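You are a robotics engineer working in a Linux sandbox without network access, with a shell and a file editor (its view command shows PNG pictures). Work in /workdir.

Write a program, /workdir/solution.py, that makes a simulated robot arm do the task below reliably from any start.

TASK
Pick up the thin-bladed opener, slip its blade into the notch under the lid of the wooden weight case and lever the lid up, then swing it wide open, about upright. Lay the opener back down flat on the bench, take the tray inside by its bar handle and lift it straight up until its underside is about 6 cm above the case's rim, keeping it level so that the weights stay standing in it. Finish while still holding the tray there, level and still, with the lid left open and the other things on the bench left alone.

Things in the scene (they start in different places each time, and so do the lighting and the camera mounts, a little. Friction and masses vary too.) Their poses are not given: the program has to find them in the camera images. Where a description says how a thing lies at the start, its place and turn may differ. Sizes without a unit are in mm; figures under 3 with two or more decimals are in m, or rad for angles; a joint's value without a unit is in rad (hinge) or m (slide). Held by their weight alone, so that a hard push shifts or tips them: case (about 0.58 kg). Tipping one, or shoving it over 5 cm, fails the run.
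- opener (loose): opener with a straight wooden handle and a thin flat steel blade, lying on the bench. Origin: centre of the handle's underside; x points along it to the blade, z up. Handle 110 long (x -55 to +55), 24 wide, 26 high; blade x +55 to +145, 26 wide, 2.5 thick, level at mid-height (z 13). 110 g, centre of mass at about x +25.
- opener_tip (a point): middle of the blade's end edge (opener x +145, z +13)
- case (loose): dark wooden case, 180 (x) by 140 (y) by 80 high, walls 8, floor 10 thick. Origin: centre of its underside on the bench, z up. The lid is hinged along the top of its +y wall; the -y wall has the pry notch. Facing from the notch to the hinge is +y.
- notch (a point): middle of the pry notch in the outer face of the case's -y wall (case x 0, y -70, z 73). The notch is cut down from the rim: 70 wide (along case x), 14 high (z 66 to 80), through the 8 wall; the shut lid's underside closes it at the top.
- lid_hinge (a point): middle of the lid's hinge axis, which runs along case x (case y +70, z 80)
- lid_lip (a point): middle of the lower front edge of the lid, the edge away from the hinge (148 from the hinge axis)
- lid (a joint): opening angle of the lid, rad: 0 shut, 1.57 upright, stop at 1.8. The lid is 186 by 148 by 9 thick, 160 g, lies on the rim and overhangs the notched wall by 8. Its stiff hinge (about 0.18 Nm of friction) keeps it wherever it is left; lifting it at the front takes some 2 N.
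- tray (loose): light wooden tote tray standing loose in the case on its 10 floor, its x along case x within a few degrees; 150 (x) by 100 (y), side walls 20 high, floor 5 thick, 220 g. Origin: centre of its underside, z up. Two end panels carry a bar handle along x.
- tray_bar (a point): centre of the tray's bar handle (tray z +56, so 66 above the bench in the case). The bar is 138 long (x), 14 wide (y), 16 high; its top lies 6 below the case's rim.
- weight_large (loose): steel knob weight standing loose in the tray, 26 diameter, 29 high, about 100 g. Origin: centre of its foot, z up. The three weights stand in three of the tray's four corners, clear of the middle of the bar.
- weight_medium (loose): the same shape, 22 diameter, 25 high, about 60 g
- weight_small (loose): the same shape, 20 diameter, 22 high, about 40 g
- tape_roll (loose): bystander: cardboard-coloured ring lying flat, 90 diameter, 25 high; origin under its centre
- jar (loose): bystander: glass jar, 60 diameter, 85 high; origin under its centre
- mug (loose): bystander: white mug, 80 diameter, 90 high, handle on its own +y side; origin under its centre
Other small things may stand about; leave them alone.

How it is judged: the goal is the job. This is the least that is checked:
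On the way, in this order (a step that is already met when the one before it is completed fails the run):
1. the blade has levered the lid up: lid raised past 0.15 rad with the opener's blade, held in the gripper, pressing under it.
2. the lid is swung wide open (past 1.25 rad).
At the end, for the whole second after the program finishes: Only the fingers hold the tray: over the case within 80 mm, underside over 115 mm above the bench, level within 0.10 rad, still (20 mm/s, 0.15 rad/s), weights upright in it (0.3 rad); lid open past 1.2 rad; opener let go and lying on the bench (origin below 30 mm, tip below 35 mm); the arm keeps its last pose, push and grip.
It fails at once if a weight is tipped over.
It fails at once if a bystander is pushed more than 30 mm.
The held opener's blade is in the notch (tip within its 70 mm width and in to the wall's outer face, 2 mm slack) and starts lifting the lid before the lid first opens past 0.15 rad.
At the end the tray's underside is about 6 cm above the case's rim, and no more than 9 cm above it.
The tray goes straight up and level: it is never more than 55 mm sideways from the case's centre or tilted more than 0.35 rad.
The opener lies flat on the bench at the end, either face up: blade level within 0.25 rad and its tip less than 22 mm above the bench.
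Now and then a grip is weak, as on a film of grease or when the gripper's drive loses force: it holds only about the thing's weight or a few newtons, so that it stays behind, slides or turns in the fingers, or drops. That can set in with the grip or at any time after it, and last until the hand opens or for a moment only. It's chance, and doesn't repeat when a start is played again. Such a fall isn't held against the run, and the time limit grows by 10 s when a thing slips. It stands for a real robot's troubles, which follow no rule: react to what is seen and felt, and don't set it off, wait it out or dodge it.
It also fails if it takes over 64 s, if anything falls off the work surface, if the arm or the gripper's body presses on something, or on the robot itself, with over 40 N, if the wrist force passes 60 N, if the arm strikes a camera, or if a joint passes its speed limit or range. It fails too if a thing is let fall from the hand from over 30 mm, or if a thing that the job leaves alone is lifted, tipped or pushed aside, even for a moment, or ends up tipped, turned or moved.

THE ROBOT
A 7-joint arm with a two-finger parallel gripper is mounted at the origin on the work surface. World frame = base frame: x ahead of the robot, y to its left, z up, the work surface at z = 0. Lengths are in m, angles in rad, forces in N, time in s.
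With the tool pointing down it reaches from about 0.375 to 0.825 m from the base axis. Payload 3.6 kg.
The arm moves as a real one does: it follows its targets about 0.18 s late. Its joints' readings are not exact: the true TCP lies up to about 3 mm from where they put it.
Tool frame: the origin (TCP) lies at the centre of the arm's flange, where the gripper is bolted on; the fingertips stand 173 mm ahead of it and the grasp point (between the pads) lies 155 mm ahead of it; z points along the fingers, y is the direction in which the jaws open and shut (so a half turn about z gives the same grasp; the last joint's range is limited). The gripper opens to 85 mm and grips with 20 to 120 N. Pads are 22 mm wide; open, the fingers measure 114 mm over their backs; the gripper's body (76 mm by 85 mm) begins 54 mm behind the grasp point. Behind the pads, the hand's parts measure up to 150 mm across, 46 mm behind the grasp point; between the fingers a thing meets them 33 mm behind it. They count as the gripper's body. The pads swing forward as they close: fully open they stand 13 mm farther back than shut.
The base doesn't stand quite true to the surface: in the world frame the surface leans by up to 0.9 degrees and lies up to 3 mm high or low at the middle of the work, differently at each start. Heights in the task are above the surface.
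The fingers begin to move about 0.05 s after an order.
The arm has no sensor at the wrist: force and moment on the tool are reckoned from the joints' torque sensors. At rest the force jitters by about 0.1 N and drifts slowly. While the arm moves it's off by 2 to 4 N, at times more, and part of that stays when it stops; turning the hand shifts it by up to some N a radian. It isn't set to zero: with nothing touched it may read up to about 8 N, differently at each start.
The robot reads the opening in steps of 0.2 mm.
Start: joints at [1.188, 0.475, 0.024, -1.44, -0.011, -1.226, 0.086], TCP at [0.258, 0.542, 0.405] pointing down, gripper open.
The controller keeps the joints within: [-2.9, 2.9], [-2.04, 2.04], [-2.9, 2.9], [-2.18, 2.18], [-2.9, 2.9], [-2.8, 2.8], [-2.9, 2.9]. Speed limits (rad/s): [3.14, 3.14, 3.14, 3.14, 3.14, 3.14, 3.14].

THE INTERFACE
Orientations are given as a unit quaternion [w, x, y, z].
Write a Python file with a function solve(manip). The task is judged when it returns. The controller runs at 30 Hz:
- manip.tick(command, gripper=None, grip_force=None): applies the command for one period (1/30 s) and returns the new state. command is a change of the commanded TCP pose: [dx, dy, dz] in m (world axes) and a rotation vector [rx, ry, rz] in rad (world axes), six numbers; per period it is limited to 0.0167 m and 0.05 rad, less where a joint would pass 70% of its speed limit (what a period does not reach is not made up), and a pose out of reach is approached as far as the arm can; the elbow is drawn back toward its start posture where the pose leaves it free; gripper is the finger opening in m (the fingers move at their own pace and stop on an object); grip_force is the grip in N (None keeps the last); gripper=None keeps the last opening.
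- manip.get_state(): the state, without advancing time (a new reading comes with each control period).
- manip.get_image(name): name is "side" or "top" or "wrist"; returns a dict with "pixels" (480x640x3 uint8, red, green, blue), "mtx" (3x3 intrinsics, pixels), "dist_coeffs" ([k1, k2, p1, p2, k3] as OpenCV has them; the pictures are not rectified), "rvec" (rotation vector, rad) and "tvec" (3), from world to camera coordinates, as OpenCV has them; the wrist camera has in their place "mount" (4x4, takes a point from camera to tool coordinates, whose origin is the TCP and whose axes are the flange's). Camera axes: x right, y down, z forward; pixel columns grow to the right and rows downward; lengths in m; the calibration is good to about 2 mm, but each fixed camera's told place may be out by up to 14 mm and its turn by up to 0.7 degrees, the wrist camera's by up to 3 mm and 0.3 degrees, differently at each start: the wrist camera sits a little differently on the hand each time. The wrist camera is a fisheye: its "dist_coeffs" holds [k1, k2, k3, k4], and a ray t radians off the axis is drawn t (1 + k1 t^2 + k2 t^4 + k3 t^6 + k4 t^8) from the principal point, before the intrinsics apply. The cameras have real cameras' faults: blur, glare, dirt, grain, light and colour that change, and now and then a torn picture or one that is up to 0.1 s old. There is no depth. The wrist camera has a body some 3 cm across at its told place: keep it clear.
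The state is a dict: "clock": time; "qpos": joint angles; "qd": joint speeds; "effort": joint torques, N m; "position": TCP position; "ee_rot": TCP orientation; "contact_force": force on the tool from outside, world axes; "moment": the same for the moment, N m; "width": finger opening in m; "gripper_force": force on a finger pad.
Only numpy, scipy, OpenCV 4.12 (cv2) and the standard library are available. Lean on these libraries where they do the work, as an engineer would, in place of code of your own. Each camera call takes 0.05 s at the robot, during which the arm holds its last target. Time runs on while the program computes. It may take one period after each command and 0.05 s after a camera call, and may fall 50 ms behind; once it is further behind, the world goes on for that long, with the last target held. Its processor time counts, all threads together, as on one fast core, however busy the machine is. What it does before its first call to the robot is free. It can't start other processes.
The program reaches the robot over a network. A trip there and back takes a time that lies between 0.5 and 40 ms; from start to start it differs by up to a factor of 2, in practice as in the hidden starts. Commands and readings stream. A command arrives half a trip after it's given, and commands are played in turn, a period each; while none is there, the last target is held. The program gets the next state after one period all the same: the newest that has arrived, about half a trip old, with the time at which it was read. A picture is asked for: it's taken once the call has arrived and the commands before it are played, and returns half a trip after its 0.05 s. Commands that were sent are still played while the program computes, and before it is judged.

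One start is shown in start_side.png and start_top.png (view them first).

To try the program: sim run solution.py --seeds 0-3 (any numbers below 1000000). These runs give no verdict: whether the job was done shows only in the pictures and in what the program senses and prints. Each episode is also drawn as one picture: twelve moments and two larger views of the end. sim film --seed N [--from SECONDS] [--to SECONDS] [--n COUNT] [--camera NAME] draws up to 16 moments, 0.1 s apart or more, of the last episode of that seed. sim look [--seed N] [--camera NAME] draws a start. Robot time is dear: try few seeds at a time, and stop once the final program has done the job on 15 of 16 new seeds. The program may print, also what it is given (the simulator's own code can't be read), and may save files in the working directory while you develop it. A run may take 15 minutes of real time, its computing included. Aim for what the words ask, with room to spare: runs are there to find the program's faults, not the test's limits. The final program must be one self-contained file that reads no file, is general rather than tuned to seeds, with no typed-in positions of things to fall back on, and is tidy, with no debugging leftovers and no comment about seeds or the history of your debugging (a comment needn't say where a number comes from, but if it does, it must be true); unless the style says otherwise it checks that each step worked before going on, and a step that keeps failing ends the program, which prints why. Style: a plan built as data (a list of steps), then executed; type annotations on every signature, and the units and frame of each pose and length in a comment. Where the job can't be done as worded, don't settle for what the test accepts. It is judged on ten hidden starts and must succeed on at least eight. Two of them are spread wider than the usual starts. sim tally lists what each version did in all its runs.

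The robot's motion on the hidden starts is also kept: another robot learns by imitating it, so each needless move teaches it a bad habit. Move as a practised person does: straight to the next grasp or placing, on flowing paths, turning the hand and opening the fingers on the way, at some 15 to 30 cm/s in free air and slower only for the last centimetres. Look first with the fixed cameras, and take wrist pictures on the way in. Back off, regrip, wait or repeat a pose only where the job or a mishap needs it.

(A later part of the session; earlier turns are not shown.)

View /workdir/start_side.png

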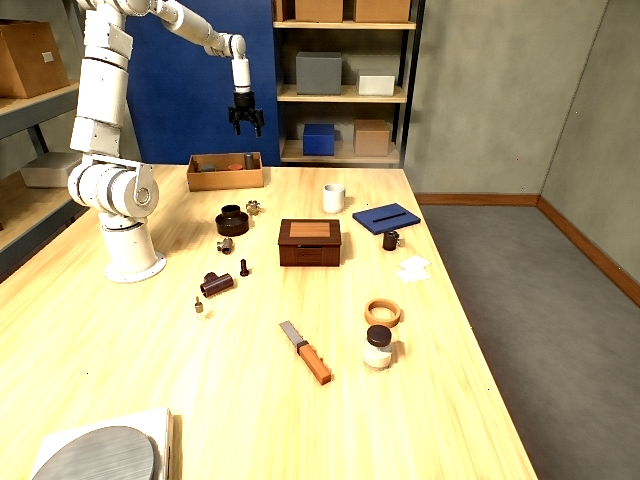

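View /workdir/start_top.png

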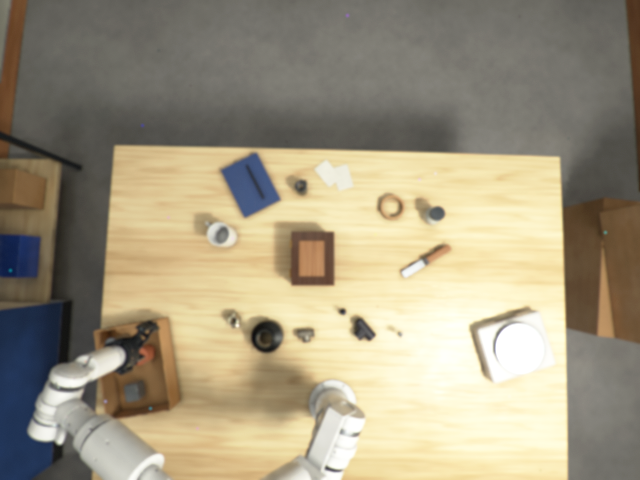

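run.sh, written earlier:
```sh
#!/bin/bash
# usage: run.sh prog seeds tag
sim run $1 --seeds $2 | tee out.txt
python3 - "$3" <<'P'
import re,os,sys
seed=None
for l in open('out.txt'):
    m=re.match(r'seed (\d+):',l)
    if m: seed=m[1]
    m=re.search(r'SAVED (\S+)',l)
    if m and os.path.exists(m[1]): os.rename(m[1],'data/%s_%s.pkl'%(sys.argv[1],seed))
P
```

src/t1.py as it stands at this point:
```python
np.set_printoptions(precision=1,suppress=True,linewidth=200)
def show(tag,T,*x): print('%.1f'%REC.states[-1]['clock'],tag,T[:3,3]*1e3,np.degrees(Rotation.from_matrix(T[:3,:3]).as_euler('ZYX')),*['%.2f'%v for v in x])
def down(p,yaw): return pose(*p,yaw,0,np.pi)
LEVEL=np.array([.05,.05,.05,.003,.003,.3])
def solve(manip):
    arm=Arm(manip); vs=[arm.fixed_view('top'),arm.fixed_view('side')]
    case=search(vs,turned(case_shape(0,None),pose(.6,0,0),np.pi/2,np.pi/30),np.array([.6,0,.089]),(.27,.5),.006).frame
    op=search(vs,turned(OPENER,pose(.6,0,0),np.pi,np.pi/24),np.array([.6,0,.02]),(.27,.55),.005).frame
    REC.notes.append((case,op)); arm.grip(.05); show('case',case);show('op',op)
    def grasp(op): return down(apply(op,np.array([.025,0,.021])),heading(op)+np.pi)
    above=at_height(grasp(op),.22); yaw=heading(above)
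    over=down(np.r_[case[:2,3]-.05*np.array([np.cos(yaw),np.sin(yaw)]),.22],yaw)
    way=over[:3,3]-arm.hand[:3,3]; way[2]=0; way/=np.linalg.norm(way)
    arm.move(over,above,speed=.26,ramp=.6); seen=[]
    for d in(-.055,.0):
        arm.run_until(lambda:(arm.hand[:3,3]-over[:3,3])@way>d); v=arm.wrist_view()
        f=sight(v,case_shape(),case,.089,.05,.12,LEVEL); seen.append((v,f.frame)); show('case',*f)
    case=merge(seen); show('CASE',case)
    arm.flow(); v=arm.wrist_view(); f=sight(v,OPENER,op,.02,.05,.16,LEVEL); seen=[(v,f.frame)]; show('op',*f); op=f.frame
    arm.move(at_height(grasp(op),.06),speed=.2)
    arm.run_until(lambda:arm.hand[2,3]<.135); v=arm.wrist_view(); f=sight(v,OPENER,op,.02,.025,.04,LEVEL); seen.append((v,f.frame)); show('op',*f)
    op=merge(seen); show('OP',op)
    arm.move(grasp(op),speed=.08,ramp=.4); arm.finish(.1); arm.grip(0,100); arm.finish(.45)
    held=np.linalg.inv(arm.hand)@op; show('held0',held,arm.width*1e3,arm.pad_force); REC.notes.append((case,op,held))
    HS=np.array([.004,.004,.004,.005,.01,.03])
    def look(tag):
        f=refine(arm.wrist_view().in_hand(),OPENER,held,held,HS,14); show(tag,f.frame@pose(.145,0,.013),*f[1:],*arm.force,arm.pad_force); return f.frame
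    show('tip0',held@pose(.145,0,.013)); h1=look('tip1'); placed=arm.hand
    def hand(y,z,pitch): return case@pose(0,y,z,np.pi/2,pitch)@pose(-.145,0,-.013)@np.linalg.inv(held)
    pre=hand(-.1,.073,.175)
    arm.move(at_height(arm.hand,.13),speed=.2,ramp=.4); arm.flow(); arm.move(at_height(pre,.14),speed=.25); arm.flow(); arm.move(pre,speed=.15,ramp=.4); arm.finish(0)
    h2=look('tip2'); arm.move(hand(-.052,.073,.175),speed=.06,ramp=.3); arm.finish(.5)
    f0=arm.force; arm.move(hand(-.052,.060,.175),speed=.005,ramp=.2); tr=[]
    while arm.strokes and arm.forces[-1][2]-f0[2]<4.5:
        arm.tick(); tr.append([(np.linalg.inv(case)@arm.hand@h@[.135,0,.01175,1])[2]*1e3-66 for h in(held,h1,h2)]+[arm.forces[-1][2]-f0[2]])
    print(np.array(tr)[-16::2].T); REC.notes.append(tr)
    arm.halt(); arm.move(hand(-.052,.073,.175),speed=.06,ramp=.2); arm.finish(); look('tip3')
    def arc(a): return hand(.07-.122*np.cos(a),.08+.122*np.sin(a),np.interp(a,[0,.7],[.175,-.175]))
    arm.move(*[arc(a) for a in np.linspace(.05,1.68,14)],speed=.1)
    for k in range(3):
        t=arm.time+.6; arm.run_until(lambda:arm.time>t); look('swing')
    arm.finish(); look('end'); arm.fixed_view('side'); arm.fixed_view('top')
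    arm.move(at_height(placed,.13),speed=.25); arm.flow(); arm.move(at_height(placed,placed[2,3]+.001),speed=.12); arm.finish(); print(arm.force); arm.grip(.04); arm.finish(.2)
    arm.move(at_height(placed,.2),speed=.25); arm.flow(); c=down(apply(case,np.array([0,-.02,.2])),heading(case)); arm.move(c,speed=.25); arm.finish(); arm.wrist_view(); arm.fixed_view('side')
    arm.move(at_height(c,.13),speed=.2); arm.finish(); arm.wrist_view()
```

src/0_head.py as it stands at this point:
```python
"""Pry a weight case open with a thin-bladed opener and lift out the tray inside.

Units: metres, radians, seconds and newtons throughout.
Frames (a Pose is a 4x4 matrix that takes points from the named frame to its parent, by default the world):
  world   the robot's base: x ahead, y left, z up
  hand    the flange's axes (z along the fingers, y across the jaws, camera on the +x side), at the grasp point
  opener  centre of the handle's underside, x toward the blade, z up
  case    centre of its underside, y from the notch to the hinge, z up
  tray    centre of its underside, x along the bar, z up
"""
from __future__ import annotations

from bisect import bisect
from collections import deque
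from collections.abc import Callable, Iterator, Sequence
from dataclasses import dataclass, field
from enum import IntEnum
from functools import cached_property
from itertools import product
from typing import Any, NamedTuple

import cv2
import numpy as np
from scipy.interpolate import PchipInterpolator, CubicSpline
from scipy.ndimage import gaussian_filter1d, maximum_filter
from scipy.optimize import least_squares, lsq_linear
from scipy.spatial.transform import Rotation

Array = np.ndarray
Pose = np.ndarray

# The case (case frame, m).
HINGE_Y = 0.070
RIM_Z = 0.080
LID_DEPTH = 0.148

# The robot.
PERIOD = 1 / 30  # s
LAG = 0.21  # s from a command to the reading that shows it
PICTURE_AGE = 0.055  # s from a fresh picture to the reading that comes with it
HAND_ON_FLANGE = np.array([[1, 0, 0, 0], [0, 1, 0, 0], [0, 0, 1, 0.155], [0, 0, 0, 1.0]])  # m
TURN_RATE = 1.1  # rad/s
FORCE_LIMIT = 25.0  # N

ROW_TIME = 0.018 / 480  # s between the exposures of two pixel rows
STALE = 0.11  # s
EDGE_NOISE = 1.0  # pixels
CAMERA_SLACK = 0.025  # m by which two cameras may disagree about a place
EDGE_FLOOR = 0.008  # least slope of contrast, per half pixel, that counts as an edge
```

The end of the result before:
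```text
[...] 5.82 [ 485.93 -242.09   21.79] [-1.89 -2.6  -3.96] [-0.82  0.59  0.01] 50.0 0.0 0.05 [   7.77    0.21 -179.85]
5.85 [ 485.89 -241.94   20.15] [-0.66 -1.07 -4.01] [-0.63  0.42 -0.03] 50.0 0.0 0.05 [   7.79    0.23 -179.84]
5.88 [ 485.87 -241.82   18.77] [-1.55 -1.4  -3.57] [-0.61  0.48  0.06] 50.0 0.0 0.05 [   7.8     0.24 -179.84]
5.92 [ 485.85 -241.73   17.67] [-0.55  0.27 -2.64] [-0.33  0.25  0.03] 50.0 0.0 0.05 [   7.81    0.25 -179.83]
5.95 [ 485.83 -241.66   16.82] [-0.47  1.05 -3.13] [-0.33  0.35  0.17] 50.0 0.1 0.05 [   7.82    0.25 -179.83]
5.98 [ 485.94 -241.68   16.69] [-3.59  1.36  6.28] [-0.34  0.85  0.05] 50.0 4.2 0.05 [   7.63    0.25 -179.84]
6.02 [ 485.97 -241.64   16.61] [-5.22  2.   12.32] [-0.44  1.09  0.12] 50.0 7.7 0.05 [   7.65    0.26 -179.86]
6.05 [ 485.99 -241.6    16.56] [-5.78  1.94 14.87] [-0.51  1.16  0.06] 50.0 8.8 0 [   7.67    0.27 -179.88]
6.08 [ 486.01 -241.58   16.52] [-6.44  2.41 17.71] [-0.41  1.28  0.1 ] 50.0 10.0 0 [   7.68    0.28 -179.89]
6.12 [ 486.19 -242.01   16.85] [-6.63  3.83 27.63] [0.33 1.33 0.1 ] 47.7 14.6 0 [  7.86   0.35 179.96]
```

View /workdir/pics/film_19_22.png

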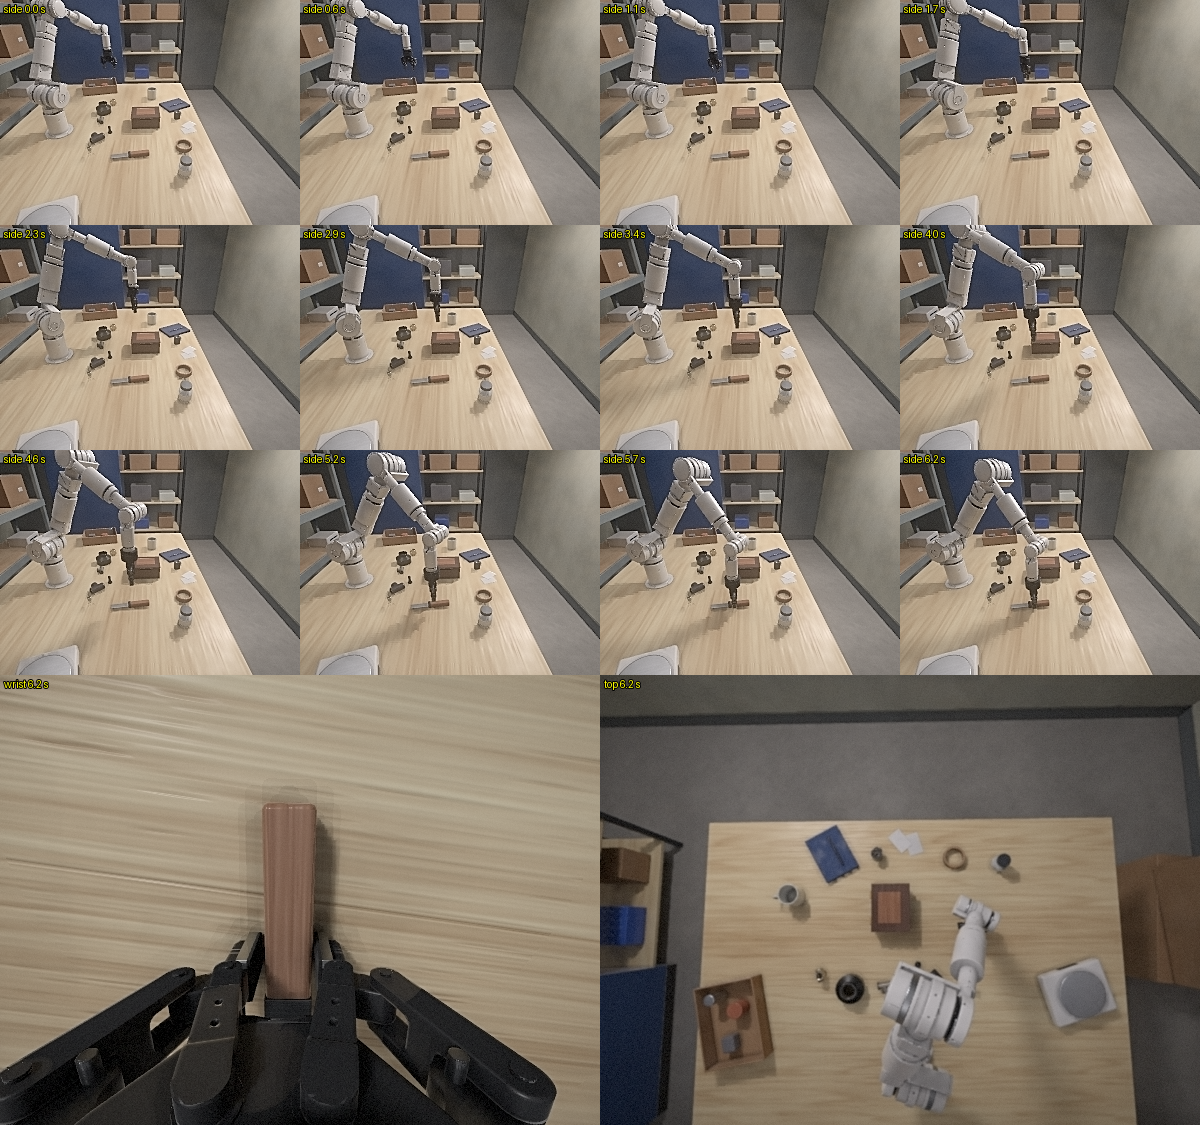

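```bash
cd /workdir; sed -i 's/\[.025,0,.021\]/[.025,0,.030]/; s/arm.grip(0,100); arm.finish(.45)/arm.grip(0,40); arm.finish(.45); print("f",arm.force-arm.unloaded)/; s/speed=.2,ramp=.4); arm.flow(); arm.move(at_height(pre/speed=.2,ramp=.4); arm.flow(); arm.grip(0,100); arm.move(at_height(pre/' src/t1.py; cat src/0_head.py src/a_vision.py src/b_arm.py src/t1.py src/rec.py > dev.py; ./run.sh dev.py 20-22 t1
```

```text
seed 20: ran (7.86 s, 0.23 s of it while the program computed)
  peaks (forces smoothed over 0.04 s; joint_speed as a share of its limit): {'wrist_N': 14.71, 'joint_speed': 0.21}
  printed:
    0.1 case [540. 144.   0.] [-0.  0.  0.]
    0.1 op [ 570. -375.    0.] [157.5   0.    0. ]
    2.4 case [541.4 160.4  -1.4] [-1.8 -0.  -0.1] 0.97 220.00
    2.8 case [541.7 158.2  -0.9] [-2. -0.  0.] 0.92 235.00
    2.8 CASE [541.4 160.2  -1.1] [-1.9 -0.  -0. ]
    4.4 op [ 569.  -356.7    3.8] [159.2  -0.   -0. ] 0.66 113.00
    5.4 op [ 568.4 -360.8    4.6] [157.7  -0.   -0. ] 0.98 113.00
    5.4 OP [ 568.6 -359.5    4.3] [158.2  -0.   -0. ]
    Traceback (most recent call last):
      File "/workdir/dev.py", line 623, in solve
        try: _solve(REC)
             ~~~~~~^^^^^
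      File "/workdir/dev.py", line 586, in solve
        arm.move(grasp(op),speed=.08,ramp=.4); arm.finish(.1); arm.grip(0,40); arm.finish(.45); print("f",arm.force-arm.unloaded)
                                                                               ~~~~~~~~~~^^^^^
      File "/workdir/dev.py", line 526, in finish
        self.tick()
        ~~~~~~~~~^^
      File "/workdir/dev.py", line 494, in tick
        raise Mishap("the hand ran into something")
    program.Mishap: the hand ran into something
    
    SAVED data/r_801030882058.pkl
seed 21: ran (7.29 s, 0.19 s of it while the program computed)
  peaks (forces smoothed over 0.04 s; joint_speed as a share of its limit): {'wrist_N': 13.15, 'joint_speed': 0.28}
  printed:
    0.1 case [540. 204.   0.] [-12.   0.   0.]
    0.1 op [ 610. -210.    0.] [150.   0.   0.]
    2.2 case [528.2 197.7   0. ] [-10.4  -0.1   0.1] 0.81 217.00
    2.5 case [528.3 197.4   0.8] [-9.7  0.2 -0.2] 1.00 244.00
    2.5 CASE [527.9 198.7   0.5] [-10.    0.1  -0. ]
    3.8 op [ 605.4 -215.8    3.2] [155.4   0.   -0. ] 0.91 123.00
    4.8 op [ 604.9 -214.9   -6.9] [156.2   0.   -0. ] 0.90 116.00
    4.8 OP [ 605.4 -214.6    2.6] [155.7   0.1  -0. ]
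    Traceback (most recent call last):
      File "/workdir/dev.py", line 623, in solve
        try: _solve(REC)
             ~~~~~~^^^^^
      File "/workdir/dev.py", line 586, in solve
        arm.move(grasp(op),speed=.08,ramp=.4); arm.finish(.1); arm.grip(0,40); arm.finish(.45); print("f",arm.force-arm.unloaded)
                                                                               ~~~~~~~~~~^^^^^
      File "/workdir/dev.py", line 526, in finish
        self.tick()
        ~~~~~~~~~^^
      File "/workdir/dev.py", line 494, in tick
        raise Mishap("the hand ran into something")
    program.Mishap: the hand ran into something
    
    SAVED data/r_800969257861.pkl
seed 22: ran (7.45 s, 0.19 s of it while the program computed)
  peaks (forces smoothed over 0.04 s; joint_speed as a share of its limit): {'wrist_N': 17.15, 'joint_speed': 0.18}
  printed:
    0.1 case [546.  72.   0.] [-0.  0.  0.]
    0.1 op [ 500. -245.    0.] [-172.5    0.     0. ]
    2.8 case [546.5  79.9  -4.8] [0.7 0.1 0.3] 0.79 247.00
    3.0 case [545.6  72.1  -3.8] [ 0.9  0.2 -0.1] 1.00 244.00
    3.0 CASE [546.   79.   -4.3] [0.7 0.1 0.1]
    3.9 op [ 509.9 -240.8   -4.4] [-172.7    0.    -0. ] 0.99 86.00
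    4.9 op [ 509.3 -238.4   -9.5] [-172.3   -0.1   -0.1] 0.98 129.00
    4.9 OP [ 509.5 -238.5   -4.8] [-172.4   -0.    -0.1]
    Traceback (most recent call last):
      File "/workdir/dev.py", line 623, in solve
        try: _solve(REC)
             ~~~~~~^^^^^
      File "/workdir/dev.py", line 586, in solve
        arm.move(grasp(op),speed=.08,ramp=.4); arm.finish(.1); arm.grip(0,40); arm.finish(.45); print("f",arm.force-arm.unloaded)
                                                                               ~~~~~~~~~~^^^^^
      File "/workdir/dev.py", line 526, in finish
        self.tick()
        ~~~~~~~~~^^
      File "/workdir/dev.py", line 494, in tick
        raise Mishap("the hand ran into something")
    program.Mishap: the hand ran into something
    
    SAVED data/r_801022501458.pkl
seed 20 drawn, picture: /workdir/pics/film_22_20.png
seed 21 drawn, picture: /workdir/pics/film_22_21.png
seed 22 drawn, picture: /workdir/pics/film_22_22.png
3 run
```

```bash
cd /workdir; python3 - <<'E'
import pickle,numpy as np
np.set_printoptions(precision=2,suppress=True,linewidth=200)
for s in(20,21,22):
    S,p,n=pickle.load(open('data/t1_%d.pkl'%s,'rb')); print(S[0]['contact_force'])
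    for x in S[-7:]: print('%.2f'%x['clock'],x['position']*1e3-[0,0,155],x['contact_force'],x['moment'],'%.1f %.1f'%(x['width']*1e3,x['gripper_force']),x['grip'])
E
```

```text
[ 1.87 -1.4  -0.79]
6.33 [ 545.03 -350.98   33.07] [ 4.22 -2.61  2.51] [-0.35 -0.03  0.53] 50.0 0.0 0
6.37 [ 545.02 -350.99   32.89] [ 4.6  -2.23  2.45] [-0.32 -0.08  0.55] 47.5 0.0 0
6.40 [ 545.01 -350.98   32.69] [ 5.53 -1.94  2.11] [-0.29 -0.12  0.59] 42.9 0.0 0
6.43 [ 544.99 -350.97   32.49] [ 5.28 -2.03  2.13] [-0.29 -0.12  0.59] 37.9 0.0 0
6.47 [ 544.98 -350.96   32.32] [ 5.6  -2.05  2.05] [-0.28 -0.15  0.62] 32.9 0.0 0
6.50 [ 544.96 -350.95   32.14] [ 5.47 -2.29  2.1 ] [-0.31 -0.12  0.62] 27.9 0.0 0
6.53 [ 544.95 -351.02   32.13] [ 6.37 -1.04 26.71] [ 0.12 -0.5   0.63] 23.1 32.1 0
[-2.73  0.13 -0.35]
5.77 [ 583.03 -205.01   31.79] [-1.45  0.57 -0.72] [-0.18 -0.23  0.18] 50.0 0.0 0
5.80 [ 583.02 -205.     31.6 ] [-1.83  0.22 -0.11] [-0.03 -0.19  0.28] 47.5 0.0 0
5.83 [ 583.01 -205.     31.43] [-1.79 -0.03 -0.71] [-0.12 -0.29  0.32] 42.9 0.0 0
5.87 [ 582.98 -204.99   31.26] [-1.8   0.07 -0.71] [-0.12 -0.24  0.26] 37.9 0.0 0
5.90 [ 582.96 -204.99   31.11] [-1.66  0.07 -0.57] [-0.08 -0.24  0.25] 32.9 0.0 0
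5.93 [ 582.94 -204.97   30.96] [-1.8  -0.1  -0.92] [-0.11 -0.26  0.3 ] 27.9 0.0 0
5.97 [ 582.96 -204.99   30.92] [-5.26  2.2  27.37] [0.83 0.13 0.45] 23.1 32.6 0
[-0.04 -1.31 -3.51]
5.92 [ 485.84 -241.6    24.73] [-0.45 -0.86 -3.21] [-0.53  0.31 -0.06] 50.0 0.0 0
5.96 [ 485.85 -241.59   24.55] [-0.62 -0.26 -3.48] [-0.51  0.37  0.05] 47.5 0.0 0
5.99 [ 485.85 -241.58   24.41] [-0.76 -0.83 -3.16] [-0.52  0.39  0.03] 42.9 0.0 0
6.03 [ 485.84 -241.57   24.27] [-1.31 -1.02 -3.47] [-0.56  0.45  0.08] 37.9 0.0 0
6.06 [ 485.83 -241.56   24.13] [-1.49 -1.04 -3.22] [-0.54  0.43  0.06] 32.9 0.0 0
6.09 [ 485.81 -241.56   24.  ] [-1.85 -0.58 -2.57] [-0.4   0.39  0.17] 27.9 0.0 0
6.12 [ 485.92 -241.7    24.03] [-0.54  0.72 24.05] [0.06 0.16 0.03] 23.3 35.9 0
```

```bash
cd /workdir; sed -i 's/arm.grip(0,40)/arm.grip(0,20)/' src/t1.py; sed -i 's/FORCE_LIMIT = 25.0/FORCE_LIMIT = 35.0/' src/0_head.py; cat src/0_head.py src/a_vision.py src/b_arm.py src/t1.py src/rec.py > dev.py; ./run.sh dev.py 22 t1
```

```text
seed 22: ran (25.22 s, 0.21 s of it while the program computed)
  peaks (forces smoothed over 0.04 s; joint_speed as a share of its limit): {'wrist_N': 25.41, 'joint_speed': 1.1}
  printed:
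    0.1 case [546.  72.   0.] [-0.  0.  0.]
    0.1 op [ 500. -245.    0.] [-172.5    0.     0. ]
    2.8 case [546.3  78.9  -3.8] [0.5 0.2 0.1] 0.85 246.00
    3.0 case [546.4  78.3  -3.1] [ 0.3  0.1 -0.1] 1.00 245.00
    3.0 CASE [546.4  78.8  -3.5] [ 0.4  0.2 -0. ]
    3.9 op [ 509.9 -241.    -4.7] [-172.7    0.    -0. ] 0.98 86.00
    4.9 op [ 509.  -238.6   -1.4] [-172.3   -0.1   -0.1] 0.98 129.00
    4.9 OP [ 509.4 -238.7   -2.4] [-172.4   -0.    -0.1]
    f [-1.7  1.9 14.1]
    6.3 held0 [24.4  0.3 28.5] [-179.9   -0.3 -180. ] 23.50 23.61
    6.3 tip0 [-120.7    0.    16.2] [-179.9   -0.3 -180. ]
    6.4 tip1 [-121.7   -0.7   17.3] [-179.7   -0.4 -180. ] 1.00 38.00 -2.42 0.94 12.50 24.44
    9.2 tip2 [-121.5    0.1   18.3] [-179.8   -1.   180. ] 1.00 38.00 0.49 0.15 -3.95 101.74
    [[ 0.4  0.1 -0.2 -0.4 -0.6 -0.9 -1.2 -1.4]
     [-0.8 -1.2 -1.4 -1.6 -1.9 -2.1 -2.4 -2.7]
     [-1.7 -2.  -2.2 -2.5 -2.7 -2.9 -3.2 -3.5]
     [-0.6  0.2  0.1  1.4  2.1  3.5  3.5  4.4]]
    13.5 tip3 [-121.4    0.3   18.2] [-179.9   -1.   180. ] 1.00 38.00 0.75 0.79 -4.31 101.90
    14.2 swing [-121.4    0.2   18.5] [-179.9   -1.2  180. ] 1.00 38.00 -0.06 -0.48 -7.31 101.44
    14.9 swing [-121.4    0.3   18.5] [-179.9   -1.   180. ] 0.97 38.00 -0.08 -3.43 -5.43 101.70
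    15.6 swing [-121.5   -0.4   17.2] [-179.7   -0.2 -180. ] 0.97 39.00 -0.33 -2.63 -4.48 101.75
    16.4 end [-121.5    0.5   17.1] [-180.    -0.2 -180. ] 0.95 39.00 1.79 -1.35 -5.28 101.76
    [-1.  -0.3  1.1]
    SAVED data/r_857393617218.pkl
seed 22 drawn, picture: /workdir/pics/film_23_22.png
1 run
```

View /workdir/pics/film_23_22.png

```bash
cd /workdir; python3 - <<'E'
import pickle,numpy as np,cv2
np.set_printoptions(precision=2,suppress=True,linewidth=200)
S,p,n=pickle.load(open('data/t1_22.pkl','rb'))
qd=np.array([x['qd'] for x in S]);i=np.abs(qd).max(1).argmax()
for x in S[i-12:i+8]: print('%.2f'%x['clock'],x['qd'],x['qpos'],x.get('cmd',np.zeros(6))*30)
for x in S:
    if 5.9<x['clock']<6.9: print('%.2f'%x['clock'],x['position']*1e3-[0,0,155],x['contact_force'],'%.1f %.1f'%(x['width']*1e3,x['gripper_force']))
L=[q[2]['pixels'][:,:,::-1] for q in p]; print([(q[0],round(q[1],1)) for q in p])
cv2.imwrite('pics/a.png',np.vstack([np.hstack([L[i] for i in r]) for r in([7,9,10],[12,13,14],[15,16,17])]))
E
```

View /workdir/pics/a.png

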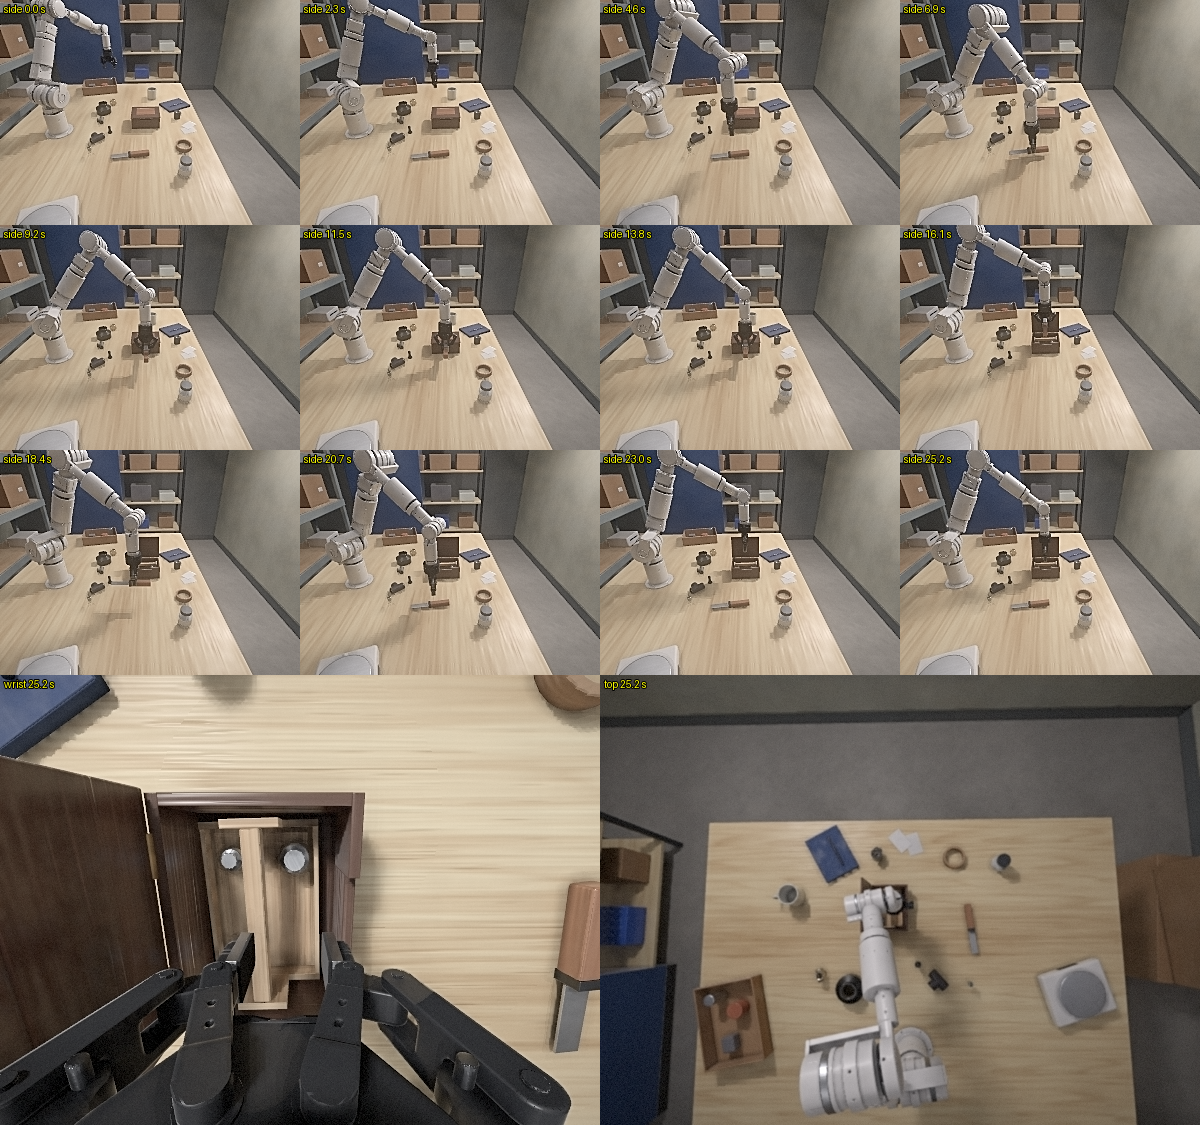

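```text
16.02 [ 0.09 -0.    0.02 -0.02 -0.02  0.02 -3.07] [ 0.02  0.44  0.03 -1.65  0.19 -1.06  1.52] [-0.    0.01 -0.   -0.    0.   -0.  ]
16.05 [ 0.07 -0.    0.01 -0.02 -0.02  0.02 -3.02] [ 0.02  0.44  0.03 -1.65  0.19 -1.06  1.52] [-0.    0.01 -0.   -0.    0.   -0.  ]
16.08 [ 0.06 -0.    0.01 -0.02 -0.02  0.02 -2.39] [ 0.03  0.44  0.04 -1.65  0.19 -1.06  1.53] [-0.  0. -0. -0.  0. -0.]
16.12 [ 0.05 -0.    0.01 -0.01 -0.02  0.02 -1.3 ] [ 0.03  0.44  0.04 -1.65  0.19 -1.06  1.53] [-0.  0. -0. -0.  0. -0.]
16.15 [ 0.04 -0.    0.01 -0.01 -0.01  0.01 -0.01] [ 0.03  0.43  0.04 -1.65  0.19 -1.06  1.53] [ 0.  0.  0. -0.  0. -0.]
16.18 [ 0.03 -0.    0.01 -0.01 -0.01  0.01  1.28] [ 0.03  0.43  0.04 -1.65  0.19 -1.06  1.53] [ 0.  0.  0. -0.  0. -0.]
16.22 [ 0.02 -0.    0.01 -0.01 -0.01  0.01  2.39] [ 0.03  0.43  0.04 -1.65  0.19 -1.06  1.53] [ 0.  0.  0. -0.  0. -0.]
16.25 [ 0.01 -0.    0.   -0.01 -0.01  0.01  3.13] [ 0.03  0.43  0.04 -1.65  0.19 -1.06  1.53] [ 0.  0.  0. -0.  0. -0.]
16.28 [ 0.01 -0.    0.   -0.01 -0.01  0.    3.39] [ 0.03  0.43  0.04 -1.65  0.19 -1.06  1.53] [ 0.  0.  0. -0.  0. -0.]
16.32 [ 0.   -0.    0.   -0.   -0.01  0.    3.12] [ 0.03  0.43  0.04 -1.65  0.19 -1.06  1.53] [ 0.  0.  0. -0.  0. -0.]
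16.40 [-0.   -0.    0.   -0.   -0.    0.    0.41] [ 0.03  0.43  0.04 -1.65  0.19 -1.06  1.54] [0. 0. 0. 0. 0. 0.]
16.48 [-0.   -0.    0.   -0.   -0.   -0.   -2.36] [ 0.03  0.43  0.04 -1.65  0.19 -1.06  1.54] [0. 0. 0. 0. 0. 0.]
16.55 [-0.   -0.    0.   -0.   -0.   -0.   -3.42] [ 0.03  0.43  0.04 -1.65  0.19 -1.06  1.53] [0. 0. 0. 0. 0. 0.]
16.58 [ 0.   -0.    0.   -0.   -0.   -0.   -3.04] [ 0.03  0.43  0.04 -1.65  0.19 -1.06  1.53] [-0. -0. -0. -0. -0.  0.]
16.62 [ 0.   -0.    0.   -0.   -0.    0.   -2.13] [ 0.03  0.43  0.04 -1.65  0.19 -1.06  1.53] [-0.   -0.   -0.   -0.   -0.    0.03]
16.65 [-0.   -0.    0.   -0.   -0.    0.   -0.87] [ 0.03  0.43  0.04 -1.65  0.19 -1.06  1.53] [-0.   -0.01 -0.   -0.01 -0.01  0.08]
16.68 [-0.    0.    0.   -0.   -0.    0.    0.52] [ 0.03  0.43  0.04 -1.65  0.19 -1.06  1.53] [-0.   -0.02 -0.01 -0.01 -0.01  0.15]
16.72 [ 0.   -0.    0.   -0.   -0.01  0.    1.82] [ 0.03  0.43  0.04 -1.65  0.19 -1.06  1.53] [-0.01 -0.04 -0.01 -0.02 -0.02  0.23]
16.75 [ 0.   -0.    0.01 -0.   -0.01  0.    2.8 ] [ 0.03  0.43  0.04 -1.65  0.19 -1.06  1.53] [-0.01 -0.05 -0.01 -0.03 -0.03  0.33]
16.78 [-0.01 -0.    0.02 -0.01 -0.01  0.    3.31] [ 0.03  0.43  0.04 -1.65  0.19 -1.06  1.53] [-0.01 -0.07 -0.02 -0.03 -0.04  0.43]
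5.91 [ 485.73 -241.73   27.1 ] [-0.29 -1.29 -3.53] 50.0 0.0
5.94 [ 485.74 -241.72   26.92] [-0.32 -0.5  -3.38] 47.5 0.0
5.97 [ 485.73 -241.71   26.78] [-0.79 -0.66 -3.24] 42.9 0.0
6.01 [ 485.73 -241.7    26.62] [-1.4  -0.55 -3.68] 37.9 0.0
6.04 [ 485.71 -241.69   26.48] [-1.17 -0.75 -3.21] 32.9 0.0
6.08 [ 485.7  -241.68   26.35] [-1.74 -0.96 -2.77] 27.9 0.0
6.11 [ 485.79 -241.81   26.35] [-2.16  0.29 15.82] 23.5 24.1
6.14 [ 485.95 -241.9    26.33] [-0.55  0.2  10.43] 23.5 23.1
6.17 [ 485.99 -241.88   26.33] [-0.91 -0.31  1.94] 23.5 21.8
6.21 [ 486.06 -241.9    26.31] [-0.49  0.37 10.48] 23.5 23.0
6.24 [ 486.12 -241.9    26.29] [-1.84  0.57 11.18] 23.5 23.0
6.28 [ 486.15 -241.9    26.28] [-3.05  1.2  13.57] 23.5 23.3
6.31 [ 486.18 -241.87   26.26] [-3.56  1.48 15.63] 23.5 23.6
6.38 [ 486.27 -241.81   26.22] [-4.66  2.35 22.2 ] 23.5 24.4
6.42 [ 486.3  -241.79   26.21] [-4.8   2.53 24.13] 23.5 24.7
6.45 [ 486.31 -241.79   26.21] [-4.57  2.28 23.55] 23.5 24.5
6.48 [ 486.31 -241.8    26.21] [-4.4   2.53 22.79] 23.5 24.5
6.52 [ 486.31 -241.8    26.21] [-4.38  2.2  22.39] 23.5 24.5
6.55 [ 486.32 -241.79   26.23] [-3.91  1.66 20.27] 23.5 24.3
6.58 [ 486.31 -241.79   26.25] [-3.13  0.68 15.79] 23.5 23.7
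6.62 [ 486.29 -241.81   26.3 ] [-1.49 -0.43  8.78] 23.5 22.8
6.65 [ 486.23 -241.86   26.37] [-0.39 -0.71 -0.62] 23.5 21.6
6.68 [ 486.09 -241.96   26.66] [-0.85 -0.55 -3.5 ] 23.5 21.2
6.72 [ 485.87 -241.99   27.93] [-1.32  0.24 -5.17] 23.5 21.2
6.75 [ 485.39 -241.66   30.11] [-0.55 -0.53 -4.64] 23.5 21.2
6.78 [ 484.82 -241.4    33.08] [ 0.23 -1.33 -5.28] 23.5 21.2
6.82 [ 484.14 -241.23   36.78] [ 1.19 -2.07 -6.41] 23.5 21.2
6.85 [ 483.74 -241.01   41.38] [-0.41 -1.37 -5.88] 23.5 21.2
6.88 [ 483.69 -240.92   46.69] [-2.35 -0.53 -4.86] 23.5 21.2
[('top', 0.1), ('side', 0.1), ('wrist', 2.8), ('wrist', 3.0), ('wrist', 3.9), ('wrist', 4.9), ('wrist', 6.4), ('wrist', 9.2), ('wrist', 13.5), ('wrist', 14.2), ('wrist', 14.9), ('wrist', 15.6), ('wrist', 16.4), ('side', 16.5), ('top', 16.6), ('wrist', 22.7), ('side', 22.8), ('wrist', 23.9)]
```

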